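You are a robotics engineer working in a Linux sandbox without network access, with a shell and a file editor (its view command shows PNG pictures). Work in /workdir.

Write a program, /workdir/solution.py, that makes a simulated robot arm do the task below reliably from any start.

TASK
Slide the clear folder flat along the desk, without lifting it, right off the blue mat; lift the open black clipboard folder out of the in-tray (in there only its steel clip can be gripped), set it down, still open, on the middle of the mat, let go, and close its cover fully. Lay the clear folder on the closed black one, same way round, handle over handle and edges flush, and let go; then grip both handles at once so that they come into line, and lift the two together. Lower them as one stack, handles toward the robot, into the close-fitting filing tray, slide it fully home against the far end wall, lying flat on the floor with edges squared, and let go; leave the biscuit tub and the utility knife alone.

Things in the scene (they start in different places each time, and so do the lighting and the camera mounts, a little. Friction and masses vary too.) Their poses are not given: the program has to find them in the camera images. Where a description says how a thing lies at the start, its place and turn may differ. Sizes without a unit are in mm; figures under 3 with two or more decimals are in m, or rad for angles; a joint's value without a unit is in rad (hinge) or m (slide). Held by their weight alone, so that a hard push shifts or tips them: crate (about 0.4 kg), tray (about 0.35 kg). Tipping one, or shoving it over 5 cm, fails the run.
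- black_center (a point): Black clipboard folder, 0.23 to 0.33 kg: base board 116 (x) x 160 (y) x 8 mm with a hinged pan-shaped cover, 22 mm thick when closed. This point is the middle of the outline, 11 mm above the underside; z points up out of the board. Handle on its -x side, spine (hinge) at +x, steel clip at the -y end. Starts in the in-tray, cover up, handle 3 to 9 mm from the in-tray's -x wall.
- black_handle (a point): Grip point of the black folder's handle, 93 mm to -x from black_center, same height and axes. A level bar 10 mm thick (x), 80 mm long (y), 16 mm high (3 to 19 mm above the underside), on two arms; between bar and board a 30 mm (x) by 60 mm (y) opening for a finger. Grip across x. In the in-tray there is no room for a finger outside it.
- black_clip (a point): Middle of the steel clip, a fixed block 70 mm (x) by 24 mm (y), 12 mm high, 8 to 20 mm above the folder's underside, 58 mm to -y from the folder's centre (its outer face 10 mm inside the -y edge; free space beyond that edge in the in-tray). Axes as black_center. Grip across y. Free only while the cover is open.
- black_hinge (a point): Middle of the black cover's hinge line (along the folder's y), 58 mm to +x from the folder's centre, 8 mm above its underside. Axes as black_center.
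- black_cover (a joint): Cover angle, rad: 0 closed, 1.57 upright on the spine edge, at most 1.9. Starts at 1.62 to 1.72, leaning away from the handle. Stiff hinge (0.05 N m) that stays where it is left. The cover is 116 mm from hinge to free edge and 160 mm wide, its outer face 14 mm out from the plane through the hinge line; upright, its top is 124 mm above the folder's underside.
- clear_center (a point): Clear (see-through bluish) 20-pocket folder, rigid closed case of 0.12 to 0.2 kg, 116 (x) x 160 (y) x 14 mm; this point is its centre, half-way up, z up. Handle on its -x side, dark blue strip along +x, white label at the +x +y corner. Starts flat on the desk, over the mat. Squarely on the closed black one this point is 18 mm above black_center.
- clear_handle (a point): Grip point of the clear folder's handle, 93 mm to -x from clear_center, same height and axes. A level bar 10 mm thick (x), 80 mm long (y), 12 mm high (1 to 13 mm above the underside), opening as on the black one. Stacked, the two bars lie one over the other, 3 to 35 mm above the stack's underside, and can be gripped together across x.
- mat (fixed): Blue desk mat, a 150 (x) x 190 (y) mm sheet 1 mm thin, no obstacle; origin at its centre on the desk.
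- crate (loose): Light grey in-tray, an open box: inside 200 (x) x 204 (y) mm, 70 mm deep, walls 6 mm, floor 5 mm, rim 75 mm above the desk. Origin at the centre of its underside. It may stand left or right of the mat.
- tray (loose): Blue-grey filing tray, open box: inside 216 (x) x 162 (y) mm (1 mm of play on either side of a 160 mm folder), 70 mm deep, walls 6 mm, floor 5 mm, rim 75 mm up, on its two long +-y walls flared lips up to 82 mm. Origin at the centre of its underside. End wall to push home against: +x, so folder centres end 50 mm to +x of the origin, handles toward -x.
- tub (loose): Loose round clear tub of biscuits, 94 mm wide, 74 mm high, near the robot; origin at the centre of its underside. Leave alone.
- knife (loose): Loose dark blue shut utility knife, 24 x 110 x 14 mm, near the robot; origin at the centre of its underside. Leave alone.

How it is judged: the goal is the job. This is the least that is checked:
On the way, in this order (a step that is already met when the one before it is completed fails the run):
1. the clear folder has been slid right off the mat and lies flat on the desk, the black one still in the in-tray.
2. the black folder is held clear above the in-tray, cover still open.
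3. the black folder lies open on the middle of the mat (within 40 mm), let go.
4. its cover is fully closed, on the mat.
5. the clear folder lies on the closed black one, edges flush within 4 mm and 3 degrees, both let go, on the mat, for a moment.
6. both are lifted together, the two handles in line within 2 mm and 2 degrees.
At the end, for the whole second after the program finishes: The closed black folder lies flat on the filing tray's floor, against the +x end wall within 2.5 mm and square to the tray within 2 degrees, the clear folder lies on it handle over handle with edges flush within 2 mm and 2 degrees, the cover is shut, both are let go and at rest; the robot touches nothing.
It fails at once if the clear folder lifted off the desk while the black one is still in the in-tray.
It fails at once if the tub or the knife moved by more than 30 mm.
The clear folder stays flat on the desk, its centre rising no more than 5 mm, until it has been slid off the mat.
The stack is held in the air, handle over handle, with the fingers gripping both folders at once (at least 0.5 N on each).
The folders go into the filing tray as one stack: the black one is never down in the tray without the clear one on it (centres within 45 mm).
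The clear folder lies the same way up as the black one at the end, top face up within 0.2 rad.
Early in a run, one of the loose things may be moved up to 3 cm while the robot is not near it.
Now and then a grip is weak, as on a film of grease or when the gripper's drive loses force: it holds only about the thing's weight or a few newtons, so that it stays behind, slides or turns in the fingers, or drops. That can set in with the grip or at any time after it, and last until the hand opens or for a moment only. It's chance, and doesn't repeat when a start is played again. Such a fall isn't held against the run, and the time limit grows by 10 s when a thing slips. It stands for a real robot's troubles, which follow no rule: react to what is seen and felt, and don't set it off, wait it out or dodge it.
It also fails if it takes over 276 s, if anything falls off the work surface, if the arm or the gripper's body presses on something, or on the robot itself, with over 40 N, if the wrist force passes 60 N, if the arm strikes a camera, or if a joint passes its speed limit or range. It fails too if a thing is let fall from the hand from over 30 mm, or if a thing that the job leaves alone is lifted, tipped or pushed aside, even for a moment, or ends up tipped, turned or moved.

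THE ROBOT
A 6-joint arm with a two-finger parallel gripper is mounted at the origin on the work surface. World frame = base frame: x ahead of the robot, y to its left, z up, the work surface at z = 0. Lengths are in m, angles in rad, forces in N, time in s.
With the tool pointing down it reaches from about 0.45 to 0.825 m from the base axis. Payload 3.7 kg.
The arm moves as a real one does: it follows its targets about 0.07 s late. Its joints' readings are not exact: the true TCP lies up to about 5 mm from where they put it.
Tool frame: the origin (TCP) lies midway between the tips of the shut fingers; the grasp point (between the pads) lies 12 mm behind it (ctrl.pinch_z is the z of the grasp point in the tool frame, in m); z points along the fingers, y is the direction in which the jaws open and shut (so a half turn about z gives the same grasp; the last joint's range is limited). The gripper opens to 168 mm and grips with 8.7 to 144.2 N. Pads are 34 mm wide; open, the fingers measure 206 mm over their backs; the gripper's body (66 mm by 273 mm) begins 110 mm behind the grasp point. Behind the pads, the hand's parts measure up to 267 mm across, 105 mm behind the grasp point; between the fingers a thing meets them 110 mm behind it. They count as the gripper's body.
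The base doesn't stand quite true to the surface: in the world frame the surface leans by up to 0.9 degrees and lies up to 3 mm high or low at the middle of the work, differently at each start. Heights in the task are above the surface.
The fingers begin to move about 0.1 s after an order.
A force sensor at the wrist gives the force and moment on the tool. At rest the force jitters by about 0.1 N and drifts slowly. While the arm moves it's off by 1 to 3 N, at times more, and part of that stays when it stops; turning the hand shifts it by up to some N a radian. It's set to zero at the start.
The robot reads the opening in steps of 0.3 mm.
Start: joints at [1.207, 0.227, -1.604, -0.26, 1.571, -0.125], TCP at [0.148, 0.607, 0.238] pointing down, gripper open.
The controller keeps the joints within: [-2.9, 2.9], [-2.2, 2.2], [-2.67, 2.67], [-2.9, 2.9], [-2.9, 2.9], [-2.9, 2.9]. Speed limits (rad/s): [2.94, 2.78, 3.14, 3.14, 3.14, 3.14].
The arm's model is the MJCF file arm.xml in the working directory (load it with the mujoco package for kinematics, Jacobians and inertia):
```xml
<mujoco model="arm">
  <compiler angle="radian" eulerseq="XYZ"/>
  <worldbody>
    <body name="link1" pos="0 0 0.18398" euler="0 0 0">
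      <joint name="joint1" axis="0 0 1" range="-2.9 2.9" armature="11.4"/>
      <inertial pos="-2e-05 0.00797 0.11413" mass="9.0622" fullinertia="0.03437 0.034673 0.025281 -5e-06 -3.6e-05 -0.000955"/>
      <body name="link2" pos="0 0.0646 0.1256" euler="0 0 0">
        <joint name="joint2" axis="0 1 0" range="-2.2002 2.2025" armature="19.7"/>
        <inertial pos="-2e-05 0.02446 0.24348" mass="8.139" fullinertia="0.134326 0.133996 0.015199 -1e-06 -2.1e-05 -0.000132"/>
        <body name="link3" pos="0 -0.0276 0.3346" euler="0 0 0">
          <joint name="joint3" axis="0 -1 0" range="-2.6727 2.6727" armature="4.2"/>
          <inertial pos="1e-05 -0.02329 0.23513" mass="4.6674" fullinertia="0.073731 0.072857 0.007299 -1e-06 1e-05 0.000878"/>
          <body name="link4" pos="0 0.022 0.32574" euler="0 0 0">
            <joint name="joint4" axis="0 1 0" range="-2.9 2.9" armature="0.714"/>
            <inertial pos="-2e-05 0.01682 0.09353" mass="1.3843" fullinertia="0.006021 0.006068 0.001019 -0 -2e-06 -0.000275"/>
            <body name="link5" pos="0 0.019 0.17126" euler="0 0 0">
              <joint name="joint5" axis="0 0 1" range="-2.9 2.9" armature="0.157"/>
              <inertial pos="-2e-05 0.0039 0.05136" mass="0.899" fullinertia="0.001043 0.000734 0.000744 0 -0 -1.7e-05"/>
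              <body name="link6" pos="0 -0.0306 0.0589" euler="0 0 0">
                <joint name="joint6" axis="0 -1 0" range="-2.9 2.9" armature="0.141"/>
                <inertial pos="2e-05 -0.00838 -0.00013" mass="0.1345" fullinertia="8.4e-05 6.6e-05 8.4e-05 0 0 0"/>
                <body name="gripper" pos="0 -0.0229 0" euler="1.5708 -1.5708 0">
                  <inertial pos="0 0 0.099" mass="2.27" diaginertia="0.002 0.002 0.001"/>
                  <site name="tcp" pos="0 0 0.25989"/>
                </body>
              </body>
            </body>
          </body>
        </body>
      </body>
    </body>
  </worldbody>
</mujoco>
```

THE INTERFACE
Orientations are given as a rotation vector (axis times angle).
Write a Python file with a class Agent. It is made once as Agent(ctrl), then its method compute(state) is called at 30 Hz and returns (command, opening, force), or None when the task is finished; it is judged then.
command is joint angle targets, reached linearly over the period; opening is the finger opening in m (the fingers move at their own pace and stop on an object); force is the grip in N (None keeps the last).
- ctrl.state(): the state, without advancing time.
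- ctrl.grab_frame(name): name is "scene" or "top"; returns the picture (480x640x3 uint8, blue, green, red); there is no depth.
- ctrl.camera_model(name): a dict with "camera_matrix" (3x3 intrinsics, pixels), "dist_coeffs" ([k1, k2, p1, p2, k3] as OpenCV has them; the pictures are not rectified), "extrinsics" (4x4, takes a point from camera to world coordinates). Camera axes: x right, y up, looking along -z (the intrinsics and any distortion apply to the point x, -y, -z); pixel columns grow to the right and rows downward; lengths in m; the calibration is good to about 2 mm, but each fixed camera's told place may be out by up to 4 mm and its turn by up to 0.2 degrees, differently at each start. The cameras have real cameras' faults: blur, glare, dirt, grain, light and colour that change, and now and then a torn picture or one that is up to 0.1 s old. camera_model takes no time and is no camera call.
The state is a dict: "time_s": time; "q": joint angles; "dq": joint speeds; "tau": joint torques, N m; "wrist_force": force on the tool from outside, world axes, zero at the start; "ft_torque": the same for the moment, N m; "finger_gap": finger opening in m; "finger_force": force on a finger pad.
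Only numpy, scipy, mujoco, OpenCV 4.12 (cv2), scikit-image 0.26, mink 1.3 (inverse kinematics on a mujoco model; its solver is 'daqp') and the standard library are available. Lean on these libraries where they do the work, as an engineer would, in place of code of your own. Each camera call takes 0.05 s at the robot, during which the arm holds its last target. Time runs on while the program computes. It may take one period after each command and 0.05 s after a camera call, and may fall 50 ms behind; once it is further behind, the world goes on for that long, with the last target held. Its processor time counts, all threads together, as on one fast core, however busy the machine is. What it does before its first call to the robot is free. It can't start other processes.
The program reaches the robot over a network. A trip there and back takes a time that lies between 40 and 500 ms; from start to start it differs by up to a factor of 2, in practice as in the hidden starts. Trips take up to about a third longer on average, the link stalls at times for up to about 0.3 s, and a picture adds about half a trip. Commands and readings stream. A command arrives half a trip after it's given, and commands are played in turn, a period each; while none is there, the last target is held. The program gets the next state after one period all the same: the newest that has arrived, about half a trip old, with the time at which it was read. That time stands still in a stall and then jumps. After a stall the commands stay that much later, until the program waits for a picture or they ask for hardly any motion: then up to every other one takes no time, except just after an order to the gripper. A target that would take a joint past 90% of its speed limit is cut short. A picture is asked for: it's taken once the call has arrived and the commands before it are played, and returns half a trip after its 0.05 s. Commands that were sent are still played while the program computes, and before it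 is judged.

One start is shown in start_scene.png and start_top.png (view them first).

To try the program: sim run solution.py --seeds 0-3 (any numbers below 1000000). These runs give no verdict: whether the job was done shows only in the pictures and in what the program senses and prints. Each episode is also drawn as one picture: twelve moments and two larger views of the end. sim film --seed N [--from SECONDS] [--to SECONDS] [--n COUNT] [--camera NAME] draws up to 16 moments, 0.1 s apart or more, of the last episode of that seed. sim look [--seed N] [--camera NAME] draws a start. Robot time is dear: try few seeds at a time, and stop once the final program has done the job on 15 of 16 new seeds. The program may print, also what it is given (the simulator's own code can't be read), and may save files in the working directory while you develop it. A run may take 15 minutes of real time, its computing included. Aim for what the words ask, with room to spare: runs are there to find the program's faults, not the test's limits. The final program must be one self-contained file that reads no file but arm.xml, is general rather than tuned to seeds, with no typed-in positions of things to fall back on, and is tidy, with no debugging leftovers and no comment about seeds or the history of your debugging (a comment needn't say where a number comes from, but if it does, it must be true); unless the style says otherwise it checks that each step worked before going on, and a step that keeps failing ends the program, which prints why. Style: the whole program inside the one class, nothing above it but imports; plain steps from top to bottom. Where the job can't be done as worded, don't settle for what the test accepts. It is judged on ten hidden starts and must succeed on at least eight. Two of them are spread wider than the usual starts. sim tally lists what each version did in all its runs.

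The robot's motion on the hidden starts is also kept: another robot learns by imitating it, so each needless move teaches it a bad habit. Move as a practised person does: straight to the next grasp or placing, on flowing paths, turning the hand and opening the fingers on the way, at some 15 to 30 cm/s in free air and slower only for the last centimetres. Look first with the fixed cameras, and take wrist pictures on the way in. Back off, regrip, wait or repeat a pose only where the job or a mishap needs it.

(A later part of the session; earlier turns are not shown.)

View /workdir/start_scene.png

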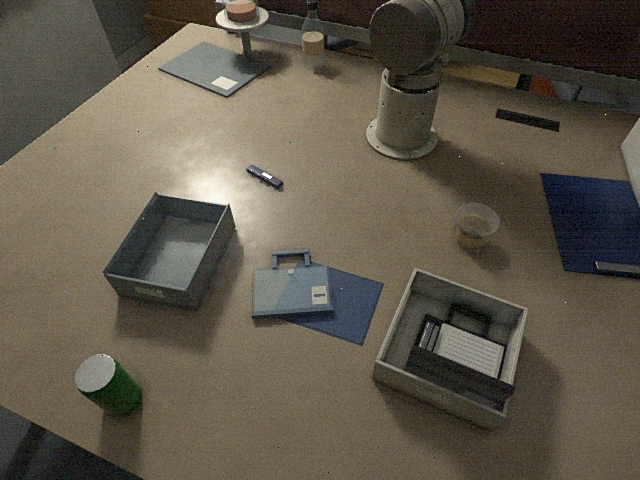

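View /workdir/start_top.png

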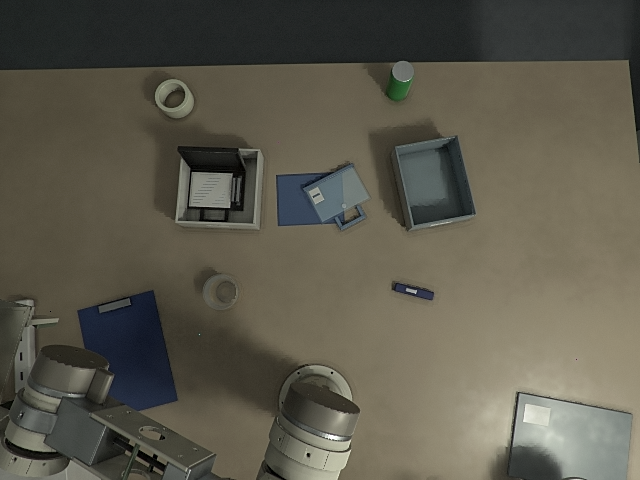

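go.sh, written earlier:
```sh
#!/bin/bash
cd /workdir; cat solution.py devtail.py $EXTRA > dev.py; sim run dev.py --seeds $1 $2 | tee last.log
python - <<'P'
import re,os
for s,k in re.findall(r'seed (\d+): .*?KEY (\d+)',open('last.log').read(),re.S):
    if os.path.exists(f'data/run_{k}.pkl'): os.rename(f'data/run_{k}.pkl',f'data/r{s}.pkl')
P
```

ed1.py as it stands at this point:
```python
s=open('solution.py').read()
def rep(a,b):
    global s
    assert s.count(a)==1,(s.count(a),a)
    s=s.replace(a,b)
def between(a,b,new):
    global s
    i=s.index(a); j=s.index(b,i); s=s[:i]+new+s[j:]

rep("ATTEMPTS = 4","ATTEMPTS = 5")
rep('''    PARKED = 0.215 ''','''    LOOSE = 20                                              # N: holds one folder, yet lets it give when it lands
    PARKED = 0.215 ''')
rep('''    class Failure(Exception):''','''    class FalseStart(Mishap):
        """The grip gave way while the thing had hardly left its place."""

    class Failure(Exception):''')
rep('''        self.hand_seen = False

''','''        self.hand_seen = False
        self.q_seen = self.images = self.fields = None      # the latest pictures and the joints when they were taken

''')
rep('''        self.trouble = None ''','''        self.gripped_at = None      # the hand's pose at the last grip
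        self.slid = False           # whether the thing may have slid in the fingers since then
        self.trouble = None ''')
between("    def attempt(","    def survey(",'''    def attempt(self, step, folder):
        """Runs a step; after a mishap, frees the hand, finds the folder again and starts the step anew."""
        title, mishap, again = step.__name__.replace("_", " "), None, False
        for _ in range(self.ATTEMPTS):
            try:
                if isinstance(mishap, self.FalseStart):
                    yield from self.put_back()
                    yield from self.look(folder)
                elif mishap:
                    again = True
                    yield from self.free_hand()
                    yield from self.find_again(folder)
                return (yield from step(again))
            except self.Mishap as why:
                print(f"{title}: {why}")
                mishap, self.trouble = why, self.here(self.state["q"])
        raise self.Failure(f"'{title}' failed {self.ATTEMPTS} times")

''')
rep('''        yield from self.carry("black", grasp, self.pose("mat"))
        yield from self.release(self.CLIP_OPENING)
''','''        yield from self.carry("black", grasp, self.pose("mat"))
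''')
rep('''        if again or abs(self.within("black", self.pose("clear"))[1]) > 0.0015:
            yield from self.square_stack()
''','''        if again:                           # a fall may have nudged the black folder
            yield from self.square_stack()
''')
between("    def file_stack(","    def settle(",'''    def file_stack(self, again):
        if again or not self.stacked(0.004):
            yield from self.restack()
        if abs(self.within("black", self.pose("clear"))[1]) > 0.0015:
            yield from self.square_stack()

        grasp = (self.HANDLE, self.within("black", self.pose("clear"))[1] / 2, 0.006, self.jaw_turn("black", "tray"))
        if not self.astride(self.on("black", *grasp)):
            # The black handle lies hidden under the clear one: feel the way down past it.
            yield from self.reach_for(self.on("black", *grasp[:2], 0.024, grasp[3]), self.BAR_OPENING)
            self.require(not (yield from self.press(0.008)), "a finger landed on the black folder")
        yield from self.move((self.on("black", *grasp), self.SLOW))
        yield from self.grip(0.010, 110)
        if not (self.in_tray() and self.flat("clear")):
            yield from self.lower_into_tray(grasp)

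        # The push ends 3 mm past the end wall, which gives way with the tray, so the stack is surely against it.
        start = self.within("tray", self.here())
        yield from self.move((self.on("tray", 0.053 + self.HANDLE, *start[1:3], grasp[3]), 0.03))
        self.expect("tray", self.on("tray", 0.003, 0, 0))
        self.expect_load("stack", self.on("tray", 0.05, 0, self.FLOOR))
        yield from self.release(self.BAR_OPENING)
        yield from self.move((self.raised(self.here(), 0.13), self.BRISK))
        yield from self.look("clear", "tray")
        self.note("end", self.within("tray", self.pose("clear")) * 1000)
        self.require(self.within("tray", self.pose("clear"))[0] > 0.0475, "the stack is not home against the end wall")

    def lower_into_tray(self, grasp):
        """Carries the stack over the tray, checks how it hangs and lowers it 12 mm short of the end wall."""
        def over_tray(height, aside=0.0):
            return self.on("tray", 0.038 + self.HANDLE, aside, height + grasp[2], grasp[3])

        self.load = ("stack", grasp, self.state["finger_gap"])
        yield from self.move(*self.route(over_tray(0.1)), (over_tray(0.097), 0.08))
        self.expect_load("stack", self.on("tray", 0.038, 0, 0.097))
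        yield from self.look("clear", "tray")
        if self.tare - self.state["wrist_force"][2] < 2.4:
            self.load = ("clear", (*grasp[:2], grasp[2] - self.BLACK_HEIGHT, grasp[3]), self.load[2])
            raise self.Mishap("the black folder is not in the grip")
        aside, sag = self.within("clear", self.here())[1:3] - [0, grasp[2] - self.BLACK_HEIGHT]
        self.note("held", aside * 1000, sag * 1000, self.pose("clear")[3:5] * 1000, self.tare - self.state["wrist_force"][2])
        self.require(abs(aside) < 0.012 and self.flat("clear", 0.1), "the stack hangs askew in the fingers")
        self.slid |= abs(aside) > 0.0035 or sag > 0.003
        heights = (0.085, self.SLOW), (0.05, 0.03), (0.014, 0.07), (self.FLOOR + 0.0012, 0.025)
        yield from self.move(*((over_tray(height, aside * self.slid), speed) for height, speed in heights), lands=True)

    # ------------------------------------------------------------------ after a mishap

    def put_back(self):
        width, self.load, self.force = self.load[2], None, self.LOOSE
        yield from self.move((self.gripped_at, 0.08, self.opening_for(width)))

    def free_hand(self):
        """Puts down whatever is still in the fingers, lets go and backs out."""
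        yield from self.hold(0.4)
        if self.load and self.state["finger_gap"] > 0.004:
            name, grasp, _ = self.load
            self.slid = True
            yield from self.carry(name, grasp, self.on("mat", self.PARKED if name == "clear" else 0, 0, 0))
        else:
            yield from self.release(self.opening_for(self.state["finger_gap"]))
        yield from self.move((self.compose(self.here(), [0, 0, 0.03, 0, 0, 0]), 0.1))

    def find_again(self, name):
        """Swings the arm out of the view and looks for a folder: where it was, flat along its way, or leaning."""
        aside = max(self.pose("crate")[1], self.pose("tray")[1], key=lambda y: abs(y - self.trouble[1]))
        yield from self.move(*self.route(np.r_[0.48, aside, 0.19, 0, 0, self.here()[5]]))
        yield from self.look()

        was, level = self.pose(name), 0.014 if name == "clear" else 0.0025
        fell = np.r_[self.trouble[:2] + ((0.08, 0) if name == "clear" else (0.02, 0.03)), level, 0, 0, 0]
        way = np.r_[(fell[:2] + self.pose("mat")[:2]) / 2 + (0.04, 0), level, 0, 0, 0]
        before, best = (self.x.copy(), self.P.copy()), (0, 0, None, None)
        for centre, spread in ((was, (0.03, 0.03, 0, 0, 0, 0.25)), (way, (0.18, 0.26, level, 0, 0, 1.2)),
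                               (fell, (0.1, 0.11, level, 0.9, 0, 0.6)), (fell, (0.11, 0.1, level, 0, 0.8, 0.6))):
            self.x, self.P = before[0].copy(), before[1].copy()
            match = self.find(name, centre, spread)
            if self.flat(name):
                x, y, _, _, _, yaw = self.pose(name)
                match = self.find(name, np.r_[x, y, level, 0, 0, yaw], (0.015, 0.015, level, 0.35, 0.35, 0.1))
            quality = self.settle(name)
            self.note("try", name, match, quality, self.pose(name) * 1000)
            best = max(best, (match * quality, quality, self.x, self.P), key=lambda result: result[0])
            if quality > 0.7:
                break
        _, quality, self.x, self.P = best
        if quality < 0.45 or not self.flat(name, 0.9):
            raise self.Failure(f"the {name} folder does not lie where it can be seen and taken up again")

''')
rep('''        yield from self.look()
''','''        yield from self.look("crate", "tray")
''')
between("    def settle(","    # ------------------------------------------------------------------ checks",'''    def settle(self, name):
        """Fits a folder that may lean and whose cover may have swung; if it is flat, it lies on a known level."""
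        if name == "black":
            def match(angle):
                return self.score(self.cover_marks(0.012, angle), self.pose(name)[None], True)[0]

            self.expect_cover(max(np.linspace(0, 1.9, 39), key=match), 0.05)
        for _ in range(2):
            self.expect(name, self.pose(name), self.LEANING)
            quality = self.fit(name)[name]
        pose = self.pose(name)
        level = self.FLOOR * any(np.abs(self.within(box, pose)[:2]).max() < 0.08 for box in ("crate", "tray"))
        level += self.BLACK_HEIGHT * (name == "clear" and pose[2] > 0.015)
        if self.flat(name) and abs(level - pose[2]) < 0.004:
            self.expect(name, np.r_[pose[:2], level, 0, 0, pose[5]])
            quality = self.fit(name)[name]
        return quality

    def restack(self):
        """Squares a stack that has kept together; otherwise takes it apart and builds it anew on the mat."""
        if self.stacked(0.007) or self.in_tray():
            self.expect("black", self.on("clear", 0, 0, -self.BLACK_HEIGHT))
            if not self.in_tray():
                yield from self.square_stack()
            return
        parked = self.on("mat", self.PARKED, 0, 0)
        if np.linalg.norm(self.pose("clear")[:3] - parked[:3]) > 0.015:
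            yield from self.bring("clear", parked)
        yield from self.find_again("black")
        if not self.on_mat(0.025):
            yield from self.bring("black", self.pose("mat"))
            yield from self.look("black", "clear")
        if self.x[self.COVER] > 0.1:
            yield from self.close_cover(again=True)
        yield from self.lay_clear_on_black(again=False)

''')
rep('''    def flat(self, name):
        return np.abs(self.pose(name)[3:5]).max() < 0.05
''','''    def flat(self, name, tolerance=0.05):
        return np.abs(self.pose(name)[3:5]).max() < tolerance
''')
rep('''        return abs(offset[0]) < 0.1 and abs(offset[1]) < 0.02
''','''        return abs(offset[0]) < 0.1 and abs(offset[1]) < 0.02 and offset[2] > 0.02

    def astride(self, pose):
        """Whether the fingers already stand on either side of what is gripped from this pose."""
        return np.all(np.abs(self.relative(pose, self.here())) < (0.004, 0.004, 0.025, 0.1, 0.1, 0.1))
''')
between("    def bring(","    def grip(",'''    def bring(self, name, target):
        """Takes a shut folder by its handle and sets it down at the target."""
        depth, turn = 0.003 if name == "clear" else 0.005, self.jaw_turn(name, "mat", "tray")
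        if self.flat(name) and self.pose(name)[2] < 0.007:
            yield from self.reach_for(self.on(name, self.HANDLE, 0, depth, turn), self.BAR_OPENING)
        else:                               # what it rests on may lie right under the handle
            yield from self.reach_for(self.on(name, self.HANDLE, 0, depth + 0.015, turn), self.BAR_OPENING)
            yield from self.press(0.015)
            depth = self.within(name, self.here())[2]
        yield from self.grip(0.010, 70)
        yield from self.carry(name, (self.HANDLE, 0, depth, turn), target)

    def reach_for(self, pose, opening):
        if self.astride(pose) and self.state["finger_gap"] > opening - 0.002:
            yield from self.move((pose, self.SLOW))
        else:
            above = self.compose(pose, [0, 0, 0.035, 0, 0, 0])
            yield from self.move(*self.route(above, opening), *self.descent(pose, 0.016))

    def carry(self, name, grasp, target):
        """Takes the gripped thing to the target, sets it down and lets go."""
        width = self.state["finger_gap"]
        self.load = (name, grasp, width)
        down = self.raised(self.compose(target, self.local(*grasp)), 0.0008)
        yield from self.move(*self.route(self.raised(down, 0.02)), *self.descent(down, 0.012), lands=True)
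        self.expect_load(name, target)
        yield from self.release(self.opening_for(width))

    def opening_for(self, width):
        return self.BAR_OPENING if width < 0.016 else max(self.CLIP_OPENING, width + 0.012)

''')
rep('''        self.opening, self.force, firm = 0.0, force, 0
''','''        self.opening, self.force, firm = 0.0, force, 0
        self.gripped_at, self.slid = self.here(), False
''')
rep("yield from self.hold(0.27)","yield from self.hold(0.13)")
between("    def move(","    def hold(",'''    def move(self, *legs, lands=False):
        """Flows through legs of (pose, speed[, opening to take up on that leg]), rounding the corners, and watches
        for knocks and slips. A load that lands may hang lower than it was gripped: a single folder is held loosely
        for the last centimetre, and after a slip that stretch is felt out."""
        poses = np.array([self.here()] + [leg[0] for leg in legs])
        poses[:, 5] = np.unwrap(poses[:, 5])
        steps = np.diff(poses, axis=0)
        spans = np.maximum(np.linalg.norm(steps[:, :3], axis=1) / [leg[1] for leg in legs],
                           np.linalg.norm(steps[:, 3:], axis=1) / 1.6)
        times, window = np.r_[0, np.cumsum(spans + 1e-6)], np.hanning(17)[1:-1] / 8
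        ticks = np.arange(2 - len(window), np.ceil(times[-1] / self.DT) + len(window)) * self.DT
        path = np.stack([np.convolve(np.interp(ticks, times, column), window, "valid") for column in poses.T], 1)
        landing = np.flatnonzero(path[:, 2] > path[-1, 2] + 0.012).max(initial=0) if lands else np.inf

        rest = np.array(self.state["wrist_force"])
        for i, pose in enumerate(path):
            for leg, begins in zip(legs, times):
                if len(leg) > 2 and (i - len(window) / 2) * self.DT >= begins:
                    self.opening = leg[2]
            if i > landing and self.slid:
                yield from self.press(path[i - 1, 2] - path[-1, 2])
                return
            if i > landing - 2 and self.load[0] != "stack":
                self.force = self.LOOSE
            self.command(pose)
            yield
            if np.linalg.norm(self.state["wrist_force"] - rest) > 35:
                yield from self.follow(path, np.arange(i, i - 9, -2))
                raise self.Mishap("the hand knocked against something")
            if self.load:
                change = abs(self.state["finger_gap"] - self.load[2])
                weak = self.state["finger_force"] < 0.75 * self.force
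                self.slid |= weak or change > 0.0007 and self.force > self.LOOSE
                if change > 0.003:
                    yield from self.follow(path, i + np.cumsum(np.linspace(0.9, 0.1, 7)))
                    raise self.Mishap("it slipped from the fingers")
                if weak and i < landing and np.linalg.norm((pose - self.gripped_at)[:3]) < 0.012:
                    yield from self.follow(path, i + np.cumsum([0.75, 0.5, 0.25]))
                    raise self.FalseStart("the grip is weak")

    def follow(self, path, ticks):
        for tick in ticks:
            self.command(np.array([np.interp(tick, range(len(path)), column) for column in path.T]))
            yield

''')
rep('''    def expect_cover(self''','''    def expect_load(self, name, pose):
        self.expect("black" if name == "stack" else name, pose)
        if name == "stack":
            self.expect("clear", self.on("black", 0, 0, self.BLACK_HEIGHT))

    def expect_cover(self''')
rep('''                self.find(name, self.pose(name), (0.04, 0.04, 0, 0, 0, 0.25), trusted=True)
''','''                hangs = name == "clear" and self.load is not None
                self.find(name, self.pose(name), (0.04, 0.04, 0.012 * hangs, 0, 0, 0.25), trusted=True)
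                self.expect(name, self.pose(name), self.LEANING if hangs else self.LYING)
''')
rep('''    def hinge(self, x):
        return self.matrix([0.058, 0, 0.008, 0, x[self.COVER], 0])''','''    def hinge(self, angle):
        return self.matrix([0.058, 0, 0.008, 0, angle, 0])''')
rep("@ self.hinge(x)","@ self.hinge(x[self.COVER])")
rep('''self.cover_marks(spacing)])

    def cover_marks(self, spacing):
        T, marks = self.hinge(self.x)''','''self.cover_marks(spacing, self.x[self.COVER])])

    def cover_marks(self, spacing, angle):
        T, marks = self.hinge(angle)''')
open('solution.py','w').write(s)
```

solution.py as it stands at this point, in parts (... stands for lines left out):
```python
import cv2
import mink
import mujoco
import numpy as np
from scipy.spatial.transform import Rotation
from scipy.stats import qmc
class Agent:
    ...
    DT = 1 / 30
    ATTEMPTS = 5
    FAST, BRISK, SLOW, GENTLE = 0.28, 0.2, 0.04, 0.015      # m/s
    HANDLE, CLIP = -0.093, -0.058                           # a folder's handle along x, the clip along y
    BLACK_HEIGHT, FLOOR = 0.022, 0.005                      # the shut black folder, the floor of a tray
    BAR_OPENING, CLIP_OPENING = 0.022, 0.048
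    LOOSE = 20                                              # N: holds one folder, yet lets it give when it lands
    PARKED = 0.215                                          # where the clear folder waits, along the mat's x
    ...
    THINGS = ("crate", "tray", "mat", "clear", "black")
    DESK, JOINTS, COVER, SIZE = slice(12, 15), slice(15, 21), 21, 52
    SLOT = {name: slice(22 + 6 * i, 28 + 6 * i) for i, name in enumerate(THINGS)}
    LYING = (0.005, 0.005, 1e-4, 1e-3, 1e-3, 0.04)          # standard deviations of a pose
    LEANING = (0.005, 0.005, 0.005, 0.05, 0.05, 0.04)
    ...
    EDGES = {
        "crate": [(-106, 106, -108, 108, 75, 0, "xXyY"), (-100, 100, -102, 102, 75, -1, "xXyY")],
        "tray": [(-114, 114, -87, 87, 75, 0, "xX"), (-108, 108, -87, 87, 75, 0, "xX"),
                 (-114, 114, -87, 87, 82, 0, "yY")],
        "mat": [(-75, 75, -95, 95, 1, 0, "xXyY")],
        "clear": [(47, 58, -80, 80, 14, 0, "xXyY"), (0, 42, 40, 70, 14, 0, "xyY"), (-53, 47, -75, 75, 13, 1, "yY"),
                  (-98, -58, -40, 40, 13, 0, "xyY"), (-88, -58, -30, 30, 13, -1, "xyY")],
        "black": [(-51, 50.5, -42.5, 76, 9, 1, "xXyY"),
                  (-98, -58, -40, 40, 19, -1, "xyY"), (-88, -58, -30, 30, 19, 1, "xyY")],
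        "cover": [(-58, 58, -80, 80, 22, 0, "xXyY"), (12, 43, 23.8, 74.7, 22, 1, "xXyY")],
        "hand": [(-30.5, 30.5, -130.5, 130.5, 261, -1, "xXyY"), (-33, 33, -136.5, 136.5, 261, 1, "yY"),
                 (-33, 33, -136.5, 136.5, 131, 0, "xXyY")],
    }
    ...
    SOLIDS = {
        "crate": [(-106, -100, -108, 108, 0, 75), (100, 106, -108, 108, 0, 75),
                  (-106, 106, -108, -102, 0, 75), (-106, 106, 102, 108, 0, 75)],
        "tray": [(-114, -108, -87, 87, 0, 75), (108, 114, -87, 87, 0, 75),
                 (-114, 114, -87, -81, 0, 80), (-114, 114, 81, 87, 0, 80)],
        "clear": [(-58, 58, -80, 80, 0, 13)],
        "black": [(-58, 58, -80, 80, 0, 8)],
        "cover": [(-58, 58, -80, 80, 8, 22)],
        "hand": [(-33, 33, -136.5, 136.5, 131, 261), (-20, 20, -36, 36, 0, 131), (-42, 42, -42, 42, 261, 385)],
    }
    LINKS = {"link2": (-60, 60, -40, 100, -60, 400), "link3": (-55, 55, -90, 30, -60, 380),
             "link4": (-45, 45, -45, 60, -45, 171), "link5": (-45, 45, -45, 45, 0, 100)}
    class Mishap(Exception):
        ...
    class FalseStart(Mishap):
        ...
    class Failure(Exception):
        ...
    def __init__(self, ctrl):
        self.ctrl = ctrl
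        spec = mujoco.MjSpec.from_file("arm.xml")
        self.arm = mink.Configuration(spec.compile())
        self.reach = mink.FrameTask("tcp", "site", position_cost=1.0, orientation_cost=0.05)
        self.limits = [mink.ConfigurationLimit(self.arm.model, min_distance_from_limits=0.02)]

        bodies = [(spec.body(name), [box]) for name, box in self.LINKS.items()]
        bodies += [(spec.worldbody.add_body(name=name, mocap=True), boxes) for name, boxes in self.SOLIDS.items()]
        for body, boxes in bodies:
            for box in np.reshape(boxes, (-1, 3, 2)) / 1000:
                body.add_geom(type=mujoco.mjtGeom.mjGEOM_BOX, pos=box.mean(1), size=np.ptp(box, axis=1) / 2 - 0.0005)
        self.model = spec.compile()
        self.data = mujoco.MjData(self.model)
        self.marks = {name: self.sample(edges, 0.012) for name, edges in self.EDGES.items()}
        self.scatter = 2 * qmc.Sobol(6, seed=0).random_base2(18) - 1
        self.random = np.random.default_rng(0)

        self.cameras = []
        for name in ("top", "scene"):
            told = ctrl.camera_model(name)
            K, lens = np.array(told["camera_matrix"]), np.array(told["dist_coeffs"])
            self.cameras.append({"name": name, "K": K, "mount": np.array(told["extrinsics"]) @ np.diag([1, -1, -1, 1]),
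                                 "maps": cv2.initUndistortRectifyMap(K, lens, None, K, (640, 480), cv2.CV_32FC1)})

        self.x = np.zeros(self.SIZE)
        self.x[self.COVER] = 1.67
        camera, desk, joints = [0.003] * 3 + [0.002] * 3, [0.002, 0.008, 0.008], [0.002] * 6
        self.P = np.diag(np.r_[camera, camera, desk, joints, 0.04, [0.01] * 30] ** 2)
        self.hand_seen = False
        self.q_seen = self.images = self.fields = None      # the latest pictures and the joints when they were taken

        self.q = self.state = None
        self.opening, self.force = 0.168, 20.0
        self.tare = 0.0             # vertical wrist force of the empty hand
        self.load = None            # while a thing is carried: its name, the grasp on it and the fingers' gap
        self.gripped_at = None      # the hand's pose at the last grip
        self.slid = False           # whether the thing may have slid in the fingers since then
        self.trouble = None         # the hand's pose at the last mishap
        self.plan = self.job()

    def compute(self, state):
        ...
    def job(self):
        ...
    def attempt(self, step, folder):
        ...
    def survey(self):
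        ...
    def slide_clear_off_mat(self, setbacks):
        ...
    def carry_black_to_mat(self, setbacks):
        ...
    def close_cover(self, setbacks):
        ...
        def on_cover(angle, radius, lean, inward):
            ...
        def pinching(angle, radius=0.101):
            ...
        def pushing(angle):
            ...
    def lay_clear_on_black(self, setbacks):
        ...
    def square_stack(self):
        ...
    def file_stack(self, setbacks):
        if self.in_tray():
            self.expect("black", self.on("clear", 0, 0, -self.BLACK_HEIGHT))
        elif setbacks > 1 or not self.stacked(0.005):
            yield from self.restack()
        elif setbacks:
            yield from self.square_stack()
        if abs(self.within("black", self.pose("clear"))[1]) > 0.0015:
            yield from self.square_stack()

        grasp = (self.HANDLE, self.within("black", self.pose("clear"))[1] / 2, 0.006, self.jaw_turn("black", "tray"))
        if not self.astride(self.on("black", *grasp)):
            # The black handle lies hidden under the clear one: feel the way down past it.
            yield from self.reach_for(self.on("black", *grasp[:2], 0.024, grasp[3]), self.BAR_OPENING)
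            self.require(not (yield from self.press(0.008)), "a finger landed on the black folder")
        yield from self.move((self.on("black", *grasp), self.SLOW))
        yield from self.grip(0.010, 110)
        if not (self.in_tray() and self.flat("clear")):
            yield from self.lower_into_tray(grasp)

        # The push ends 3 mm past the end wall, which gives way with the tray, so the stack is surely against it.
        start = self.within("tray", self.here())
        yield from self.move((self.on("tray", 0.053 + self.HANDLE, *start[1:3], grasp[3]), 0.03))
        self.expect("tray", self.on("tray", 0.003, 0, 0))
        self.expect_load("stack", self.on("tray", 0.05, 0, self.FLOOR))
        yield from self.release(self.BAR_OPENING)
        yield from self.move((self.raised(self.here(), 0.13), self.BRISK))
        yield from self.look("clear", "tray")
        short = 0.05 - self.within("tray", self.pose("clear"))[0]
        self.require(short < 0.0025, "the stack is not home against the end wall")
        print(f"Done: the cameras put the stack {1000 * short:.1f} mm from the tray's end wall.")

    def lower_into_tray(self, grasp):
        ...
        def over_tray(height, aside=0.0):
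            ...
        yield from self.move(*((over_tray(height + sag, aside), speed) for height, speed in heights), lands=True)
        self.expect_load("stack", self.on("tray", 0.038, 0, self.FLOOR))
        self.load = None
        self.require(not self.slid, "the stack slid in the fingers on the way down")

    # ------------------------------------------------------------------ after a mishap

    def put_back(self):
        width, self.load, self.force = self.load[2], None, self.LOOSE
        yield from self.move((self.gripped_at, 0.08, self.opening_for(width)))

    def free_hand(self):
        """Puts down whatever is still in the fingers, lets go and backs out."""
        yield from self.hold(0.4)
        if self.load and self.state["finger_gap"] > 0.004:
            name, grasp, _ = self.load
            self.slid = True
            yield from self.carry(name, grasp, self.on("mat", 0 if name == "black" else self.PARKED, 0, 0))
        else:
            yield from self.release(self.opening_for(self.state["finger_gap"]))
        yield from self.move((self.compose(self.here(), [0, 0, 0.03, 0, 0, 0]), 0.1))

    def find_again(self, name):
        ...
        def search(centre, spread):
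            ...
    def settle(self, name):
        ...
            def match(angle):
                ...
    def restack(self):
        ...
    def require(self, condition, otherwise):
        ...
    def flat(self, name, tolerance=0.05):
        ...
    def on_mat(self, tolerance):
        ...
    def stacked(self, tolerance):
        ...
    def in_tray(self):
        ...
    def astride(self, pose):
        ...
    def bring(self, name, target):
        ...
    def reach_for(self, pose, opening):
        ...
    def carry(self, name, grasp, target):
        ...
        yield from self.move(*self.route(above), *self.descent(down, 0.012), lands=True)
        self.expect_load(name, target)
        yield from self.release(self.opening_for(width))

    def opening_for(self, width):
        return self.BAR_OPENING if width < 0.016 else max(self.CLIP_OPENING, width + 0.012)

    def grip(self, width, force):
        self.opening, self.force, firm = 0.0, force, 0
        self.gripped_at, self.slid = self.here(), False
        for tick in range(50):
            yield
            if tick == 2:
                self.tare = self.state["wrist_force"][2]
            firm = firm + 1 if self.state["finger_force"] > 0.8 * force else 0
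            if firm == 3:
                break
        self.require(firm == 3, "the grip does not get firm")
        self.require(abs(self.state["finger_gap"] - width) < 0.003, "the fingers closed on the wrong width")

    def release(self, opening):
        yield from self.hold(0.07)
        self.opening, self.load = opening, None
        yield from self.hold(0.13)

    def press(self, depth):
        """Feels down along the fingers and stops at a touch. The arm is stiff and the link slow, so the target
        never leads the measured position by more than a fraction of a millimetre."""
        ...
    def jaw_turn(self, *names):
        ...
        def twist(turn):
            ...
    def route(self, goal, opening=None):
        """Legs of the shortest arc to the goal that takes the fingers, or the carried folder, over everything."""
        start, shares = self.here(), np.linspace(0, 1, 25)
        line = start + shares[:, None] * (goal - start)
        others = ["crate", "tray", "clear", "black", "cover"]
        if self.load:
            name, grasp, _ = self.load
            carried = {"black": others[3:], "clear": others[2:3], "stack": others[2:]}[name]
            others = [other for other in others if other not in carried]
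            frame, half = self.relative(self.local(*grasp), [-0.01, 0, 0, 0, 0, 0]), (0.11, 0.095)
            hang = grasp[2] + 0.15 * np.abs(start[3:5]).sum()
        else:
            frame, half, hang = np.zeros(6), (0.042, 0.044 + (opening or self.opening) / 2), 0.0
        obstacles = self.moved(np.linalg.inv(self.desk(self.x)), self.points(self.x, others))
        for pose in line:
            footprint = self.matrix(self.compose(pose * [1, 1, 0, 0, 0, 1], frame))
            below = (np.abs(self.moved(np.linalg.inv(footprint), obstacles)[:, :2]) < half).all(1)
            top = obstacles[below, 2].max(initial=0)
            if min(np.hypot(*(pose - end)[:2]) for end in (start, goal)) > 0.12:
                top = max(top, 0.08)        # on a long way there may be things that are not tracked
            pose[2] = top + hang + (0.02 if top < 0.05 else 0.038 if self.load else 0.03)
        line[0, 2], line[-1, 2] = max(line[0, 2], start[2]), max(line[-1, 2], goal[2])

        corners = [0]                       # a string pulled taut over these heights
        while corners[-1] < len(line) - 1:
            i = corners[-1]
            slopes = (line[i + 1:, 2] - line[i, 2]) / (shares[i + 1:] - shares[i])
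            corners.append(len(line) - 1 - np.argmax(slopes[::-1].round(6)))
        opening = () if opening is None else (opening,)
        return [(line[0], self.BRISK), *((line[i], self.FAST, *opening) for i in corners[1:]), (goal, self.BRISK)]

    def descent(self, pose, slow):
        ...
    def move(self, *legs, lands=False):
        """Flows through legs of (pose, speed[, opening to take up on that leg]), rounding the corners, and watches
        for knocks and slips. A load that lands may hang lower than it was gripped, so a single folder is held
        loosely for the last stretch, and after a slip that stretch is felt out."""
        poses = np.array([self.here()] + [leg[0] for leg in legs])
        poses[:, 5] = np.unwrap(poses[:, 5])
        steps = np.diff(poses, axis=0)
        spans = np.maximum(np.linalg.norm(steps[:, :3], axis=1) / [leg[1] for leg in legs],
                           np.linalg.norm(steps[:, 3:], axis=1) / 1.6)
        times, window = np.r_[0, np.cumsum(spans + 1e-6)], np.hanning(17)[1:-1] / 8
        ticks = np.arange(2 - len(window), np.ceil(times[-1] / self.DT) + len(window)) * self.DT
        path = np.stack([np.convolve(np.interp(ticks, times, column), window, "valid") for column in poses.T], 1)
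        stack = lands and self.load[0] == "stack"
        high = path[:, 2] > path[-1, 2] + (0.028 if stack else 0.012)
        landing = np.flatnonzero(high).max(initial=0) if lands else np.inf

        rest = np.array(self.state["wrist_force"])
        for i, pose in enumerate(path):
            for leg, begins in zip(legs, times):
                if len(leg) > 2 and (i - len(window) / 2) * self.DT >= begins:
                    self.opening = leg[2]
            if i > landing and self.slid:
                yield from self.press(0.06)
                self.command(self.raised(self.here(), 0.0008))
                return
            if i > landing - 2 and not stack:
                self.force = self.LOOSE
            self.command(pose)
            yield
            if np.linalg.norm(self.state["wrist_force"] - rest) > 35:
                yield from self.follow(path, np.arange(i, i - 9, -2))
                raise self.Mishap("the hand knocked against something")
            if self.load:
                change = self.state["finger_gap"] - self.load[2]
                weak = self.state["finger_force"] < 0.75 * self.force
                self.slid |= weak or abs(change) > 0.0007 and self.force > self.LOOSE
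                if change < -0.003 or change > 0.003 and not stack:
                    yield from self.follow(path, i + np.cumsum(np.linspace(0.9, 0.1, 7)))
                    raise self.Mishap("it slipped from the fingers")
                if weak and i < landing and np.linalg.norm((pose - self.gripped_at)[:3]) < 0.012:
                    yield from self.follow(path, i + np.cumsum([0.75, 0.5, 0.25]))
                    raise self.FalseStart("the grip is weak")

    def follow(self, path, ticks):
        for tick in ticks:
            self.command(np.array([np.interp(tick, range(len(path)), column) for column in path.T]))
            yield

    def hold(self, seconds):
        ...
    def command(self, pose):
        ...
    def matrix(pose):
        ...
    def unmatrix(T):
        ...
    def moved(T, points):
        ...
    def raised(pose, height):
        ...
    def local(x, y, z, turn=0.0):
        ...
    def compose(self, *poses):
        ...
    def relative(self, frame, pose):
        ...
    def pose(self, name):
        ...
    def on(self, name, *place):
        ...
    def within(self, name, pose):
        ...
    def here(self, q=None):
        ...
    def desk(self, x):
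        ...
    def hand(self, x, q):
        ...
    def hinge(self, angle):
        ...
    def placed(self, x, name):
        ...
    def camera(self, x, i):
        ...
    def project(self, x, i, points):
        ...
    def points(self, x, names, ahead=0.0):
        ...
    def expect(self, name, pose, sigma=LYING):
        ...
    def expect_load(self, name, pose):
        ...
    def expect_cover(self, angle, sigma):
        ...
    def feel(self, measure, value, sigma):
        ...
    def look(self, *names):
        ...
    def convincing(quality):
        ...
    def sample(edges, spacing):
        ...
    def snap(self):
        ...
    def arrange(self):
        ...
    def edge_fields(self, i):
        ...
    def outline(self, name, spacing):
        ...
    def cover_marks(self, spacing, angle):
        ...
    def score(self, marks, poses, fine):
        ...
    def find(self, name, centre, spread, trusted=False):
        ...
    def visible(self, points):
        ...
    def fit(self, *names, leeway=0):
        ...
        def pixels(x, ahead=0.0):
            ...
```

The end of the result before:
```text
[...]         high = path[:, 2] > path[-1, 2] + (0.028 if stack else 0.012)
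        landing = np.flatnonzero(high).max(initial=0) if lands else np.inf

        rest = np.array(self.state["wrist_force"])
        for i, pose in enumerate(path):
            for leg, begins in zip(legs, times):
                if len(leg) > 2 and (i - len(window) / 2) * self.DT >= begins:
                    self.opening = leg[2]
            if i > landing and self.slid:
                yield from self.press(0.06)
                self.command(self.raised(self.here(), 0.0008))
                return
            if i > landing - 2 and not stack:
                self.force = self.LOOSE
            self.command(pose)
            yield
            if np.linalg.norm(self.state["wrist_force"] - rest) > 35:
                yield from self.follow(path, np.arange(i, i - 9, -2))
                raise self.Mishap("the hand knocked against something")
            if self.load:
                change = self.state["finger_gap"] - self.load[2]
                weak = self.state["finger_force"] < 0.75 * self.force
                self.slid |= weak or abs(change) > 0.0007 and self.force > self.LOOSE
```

```bash
cd /workdir && sim run solution.py --seeds 100-103
```

```text
seed 100: ran (53.1 s, 2.17 s of it while the program computed)
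  peaks (forces smoothed over 0.04 s; joint_speed as a share of its limit): {'wrist_N': 17.1, 'joint_speed': 0.58}
  printed:
    carry black to mat: the grip does not get firm
    Done: the cameras put the stack -1.3 mm from the tray's end wall.
seed 101: ran (42.32 s, 1.97 s of it while the program computed)
  peaks (forces smoothed over 0.04 s; joint_speed as a share of its limit): {'wrist_N': 18.73, 'joint_speed': 0.63}
  printed:
    Done: the cameras put the stack -0.0 mm from the tray's end wall.
seed 102: ran (42.33 s, 1.95 s of it while the program computed)
  peaks (forces smoothed over 0.04 s; joint_speed as a share of its limit): {'wrist_N': 13.0, 'joint_speed': 0.61}
  printed:
    Done: the cameras put the stack 0.6 mm from the tray's end wall.
seed 103: ran (57.58 s, 1.96 s of it while the program computed)
  peaks (forces smoothed over 0.04 s; joint_speed as a share of its limit): {'wrist_N': 16.99, 'joint_speed': 0.6}
  printed:
    file stack: the grip is weak
    file stack: the grip is weak
    file stack: the grip is weak
    Done: the cameras put the stack 0.4 mm from the tray's end wall.
seed 100 drawn, picture: /workdir/pics/film_53_100.png
seed 101 drawn, picture: /workdir/pics/film_53_101.png
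seed 102 drawn, picture: /workdir/pics/film_53_102.png
seed 103 drawn, picture: /workdir/pics/film_53_103.png
4 run
```

View /workdir/pics/film_53_103.png

View /workdir/pics/film_53_100.png

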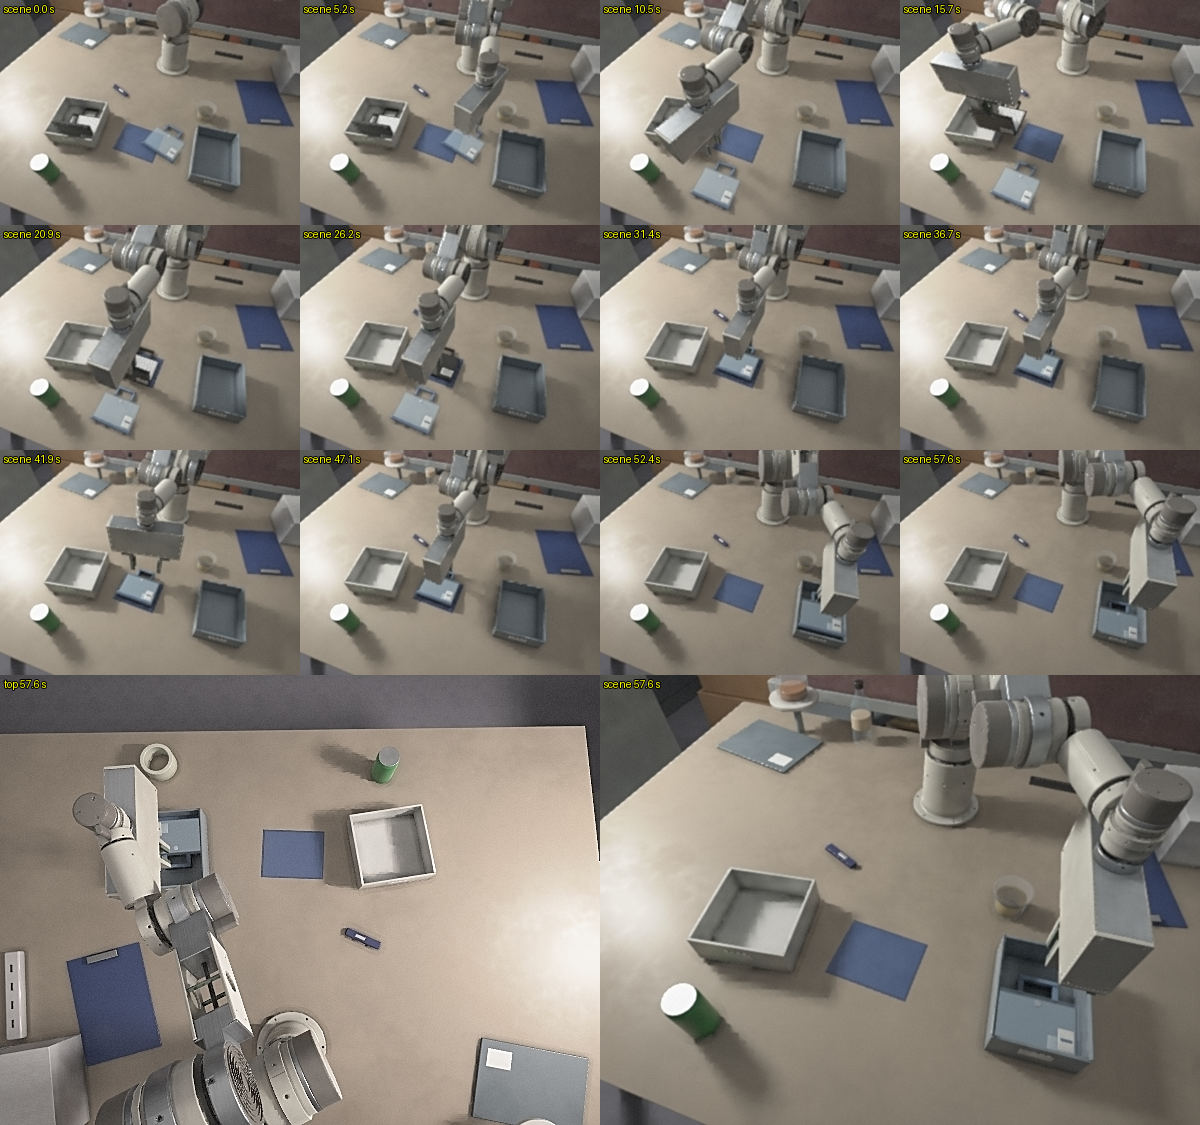

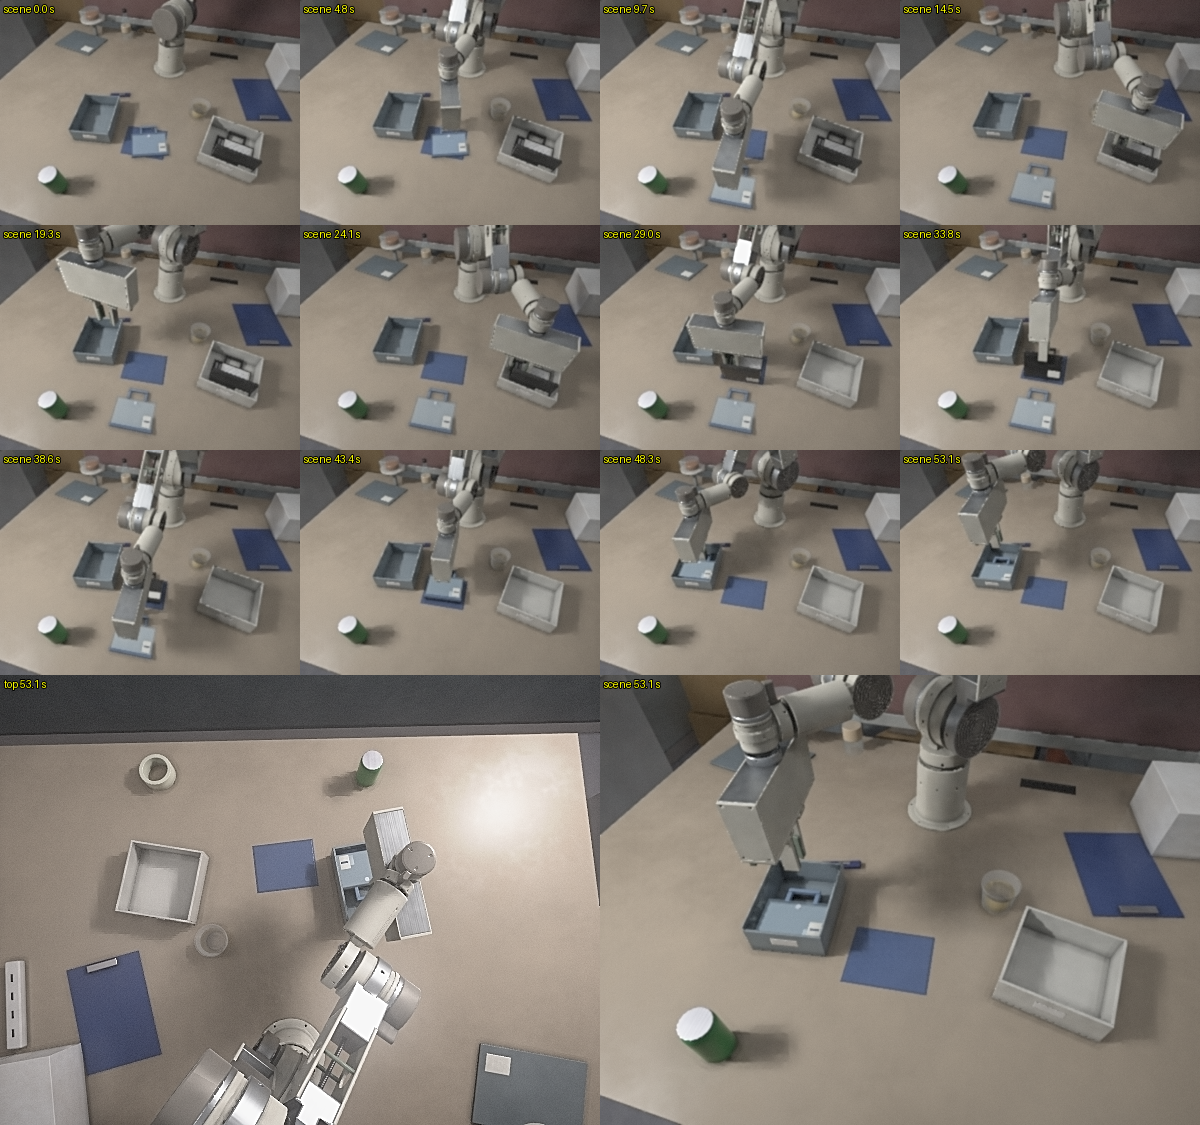

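```bash
cd /workdir && cp solution.py v11.py && cat > ed7.py <<'E'
exec(open('ed1.py').read().split('rep("ATTEMPTS')[0])
between("    def put_back(","    def free_hand(",'''    def put_back(self):
        """Opens the hand after a false start, on the way back down if the thing is still in it."""
        self.load, self.force = None, self.LOOSE
        if self.gripped_at is None:
            yield from self.release(self.BAR_OPENING)
        else:
            yield from self.move((self.gripped_at, 0.08, self.opening_for(self.state["finger_gap"])))

''')
between("    def grip(","    def release(",'''    def grip(self, width, force):
        self.opening, self.force, felt = 0.0, force, [0.0, 0.0]
        self.gripped_at, self.slid = self.here(), False
        for tick in range(50):
            yield
            if tick == 2:
                self.tare = self.state["wrist_force"][2]
            felt.append(self.state["finger_force"])
            firm = min(felt[-3:]) > 0.8 * force
            if firm or np.count_nonzero(np.array(felt) > 3) > 15:
                break
        self.require(abs(self.state["finger_gap"] - width) < 0.003, "the fingers closed on the wrong width")
        if not firm:
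            raise self.FalseStart("the grip does not get firm")

''')
between('''            if self.load:
                change''','''    def follow(''','''            if self.load:
                change = self.state["finger_gap"] - self.load[2]
                weak = self.state["finger_force"] < 0.75 * self.force
                self.slid |= weak or abs(change) > 0.0007 and self.force > self.LOOSE
                if change < -0.003 or change > 0.003 and not stack:
                    carried = np.linalg.norm((self.here(self.state["q"]) - self.gripped_at)[:3])
                    yield from self.follow(path, i + np.cumsum(np.linspace(0.9, 0.1, 7)))
                    self.require(change < 0 and carried < 0.035, "it slipped from the fingers")
                    self.gripped_at = None
                    raise self.FalseStart("it stayed behind")
                if weak and i < landing and np.linalg.norm((pose - self.gripped_at)[:3]) < 0.012:
                    yield from self.follow(path, i + np.cumsum([0.75, 0.5, 0.25]))
                    raise self.FalseStart("the grip is weak")

''')
rep("# the hand's pose at the last grip","# the hand's pose at the last grip, unless the thing stayed behind")
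rep('''f"Done: the cameras put the stack {1000 * short:.1f} mm from the tray's end wall."''','''f"Done: the cameras put the stack within {1000 * abs(short):.1f} mm of the tray's end wall."''')
open('solution.py','w').write(s)
E
python ed7.py; ./go.sh 103; python - <<'E'
import pickle,numpy as np
L=pickle.load(open('/workdir/data/r103.pkl','rb'))['L']
print([(round(l['time_s'],2),round(l['finger_force']),round(l['finger_gap']*1e3,1)) for l in L if l['frc']==110 and l['op']==0][:60])
E
```

```text
seed 103: ran (42.0 s, 1.95 s of it while the program computed)
  peaks (forces smoothed over 0.04 s; joint_speed as a share of its limit): {'wrist_N': 11.16, 'joint_speed': 0.6}
  printed:
    KEY 45923
    Done: the cameras put the stack within 0.4 mm of the tray's end wall.
seed 103 drawn, picture: /workdir/pics/film_54_103.png
1 run
[(31.67, 0, 22.0), (31.69, 0, 22.0), (31.73, 0, 22.0), (31.77, 0, 22.0), (31.8, 0, 22.0), (31.83, 0, 22.0), (31.87, 0, 22.0), (31.89, 0, 22.0), (31.93, 0, 20.2), (31.96, 0, 17.6), (31.99, 2, 13.5), (32.02, 111, 9.6), (32.07, 110, 9.6), (32.1, 110, 9.6), (32.13, 110, 9.6), (32.17, 110, 9.6), (32.19, 110, 9.6), (32.23, 110, 9.6), (32.26, 110, 9.6), (32.3, 110, 9.6), (32.33, 110, 9.6), (32.37, 110, 9.6), (32.4, 110, 9.6), (32.43, 110, 9.6), (32.47, 110, 9.6), (32.5, 110, 9.6), (32.52, 110, 9.6), (32.56, 110, 9.6), (32.6, 110, 9.6), (32.63, 110, 9.6), (32.66, 110, 9.6), (32.7, 110, 9.6), (32.73, 110, 9.6), (32.77, 110, 9.6), (32.8, 110, 9.6), (32.83, 110, 9.6), (32.87, 110, 9.6), (32.9, 110, 9.6), (32.92, 110, 9.6), (32.97, 110, 9.6), (33.0, 110, 9.6), (33.03, 110, 9.6), (33.07, 110, 9.6), (33.1, 110, 9.6), (33.13, 110, 9.6), (33.17, 110, 9.6), (33.2, 110, 9.6), (33.23, 110, 9.6), (33.27, 110, 9.6), (33.3, 110, 9.6), (33.33, 110, 9.6), (33.37, 110, 9.6), (33.4, 110, 9.6), (33.43, 110, 9.6), (33.47, 110, 9.6), (33.5, 110, 9.6), (33.53, 110, 9.6), (33.57, 110, 9.6), (33.59, 110, 9.6), (33.63, 110, 9.6)]
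```

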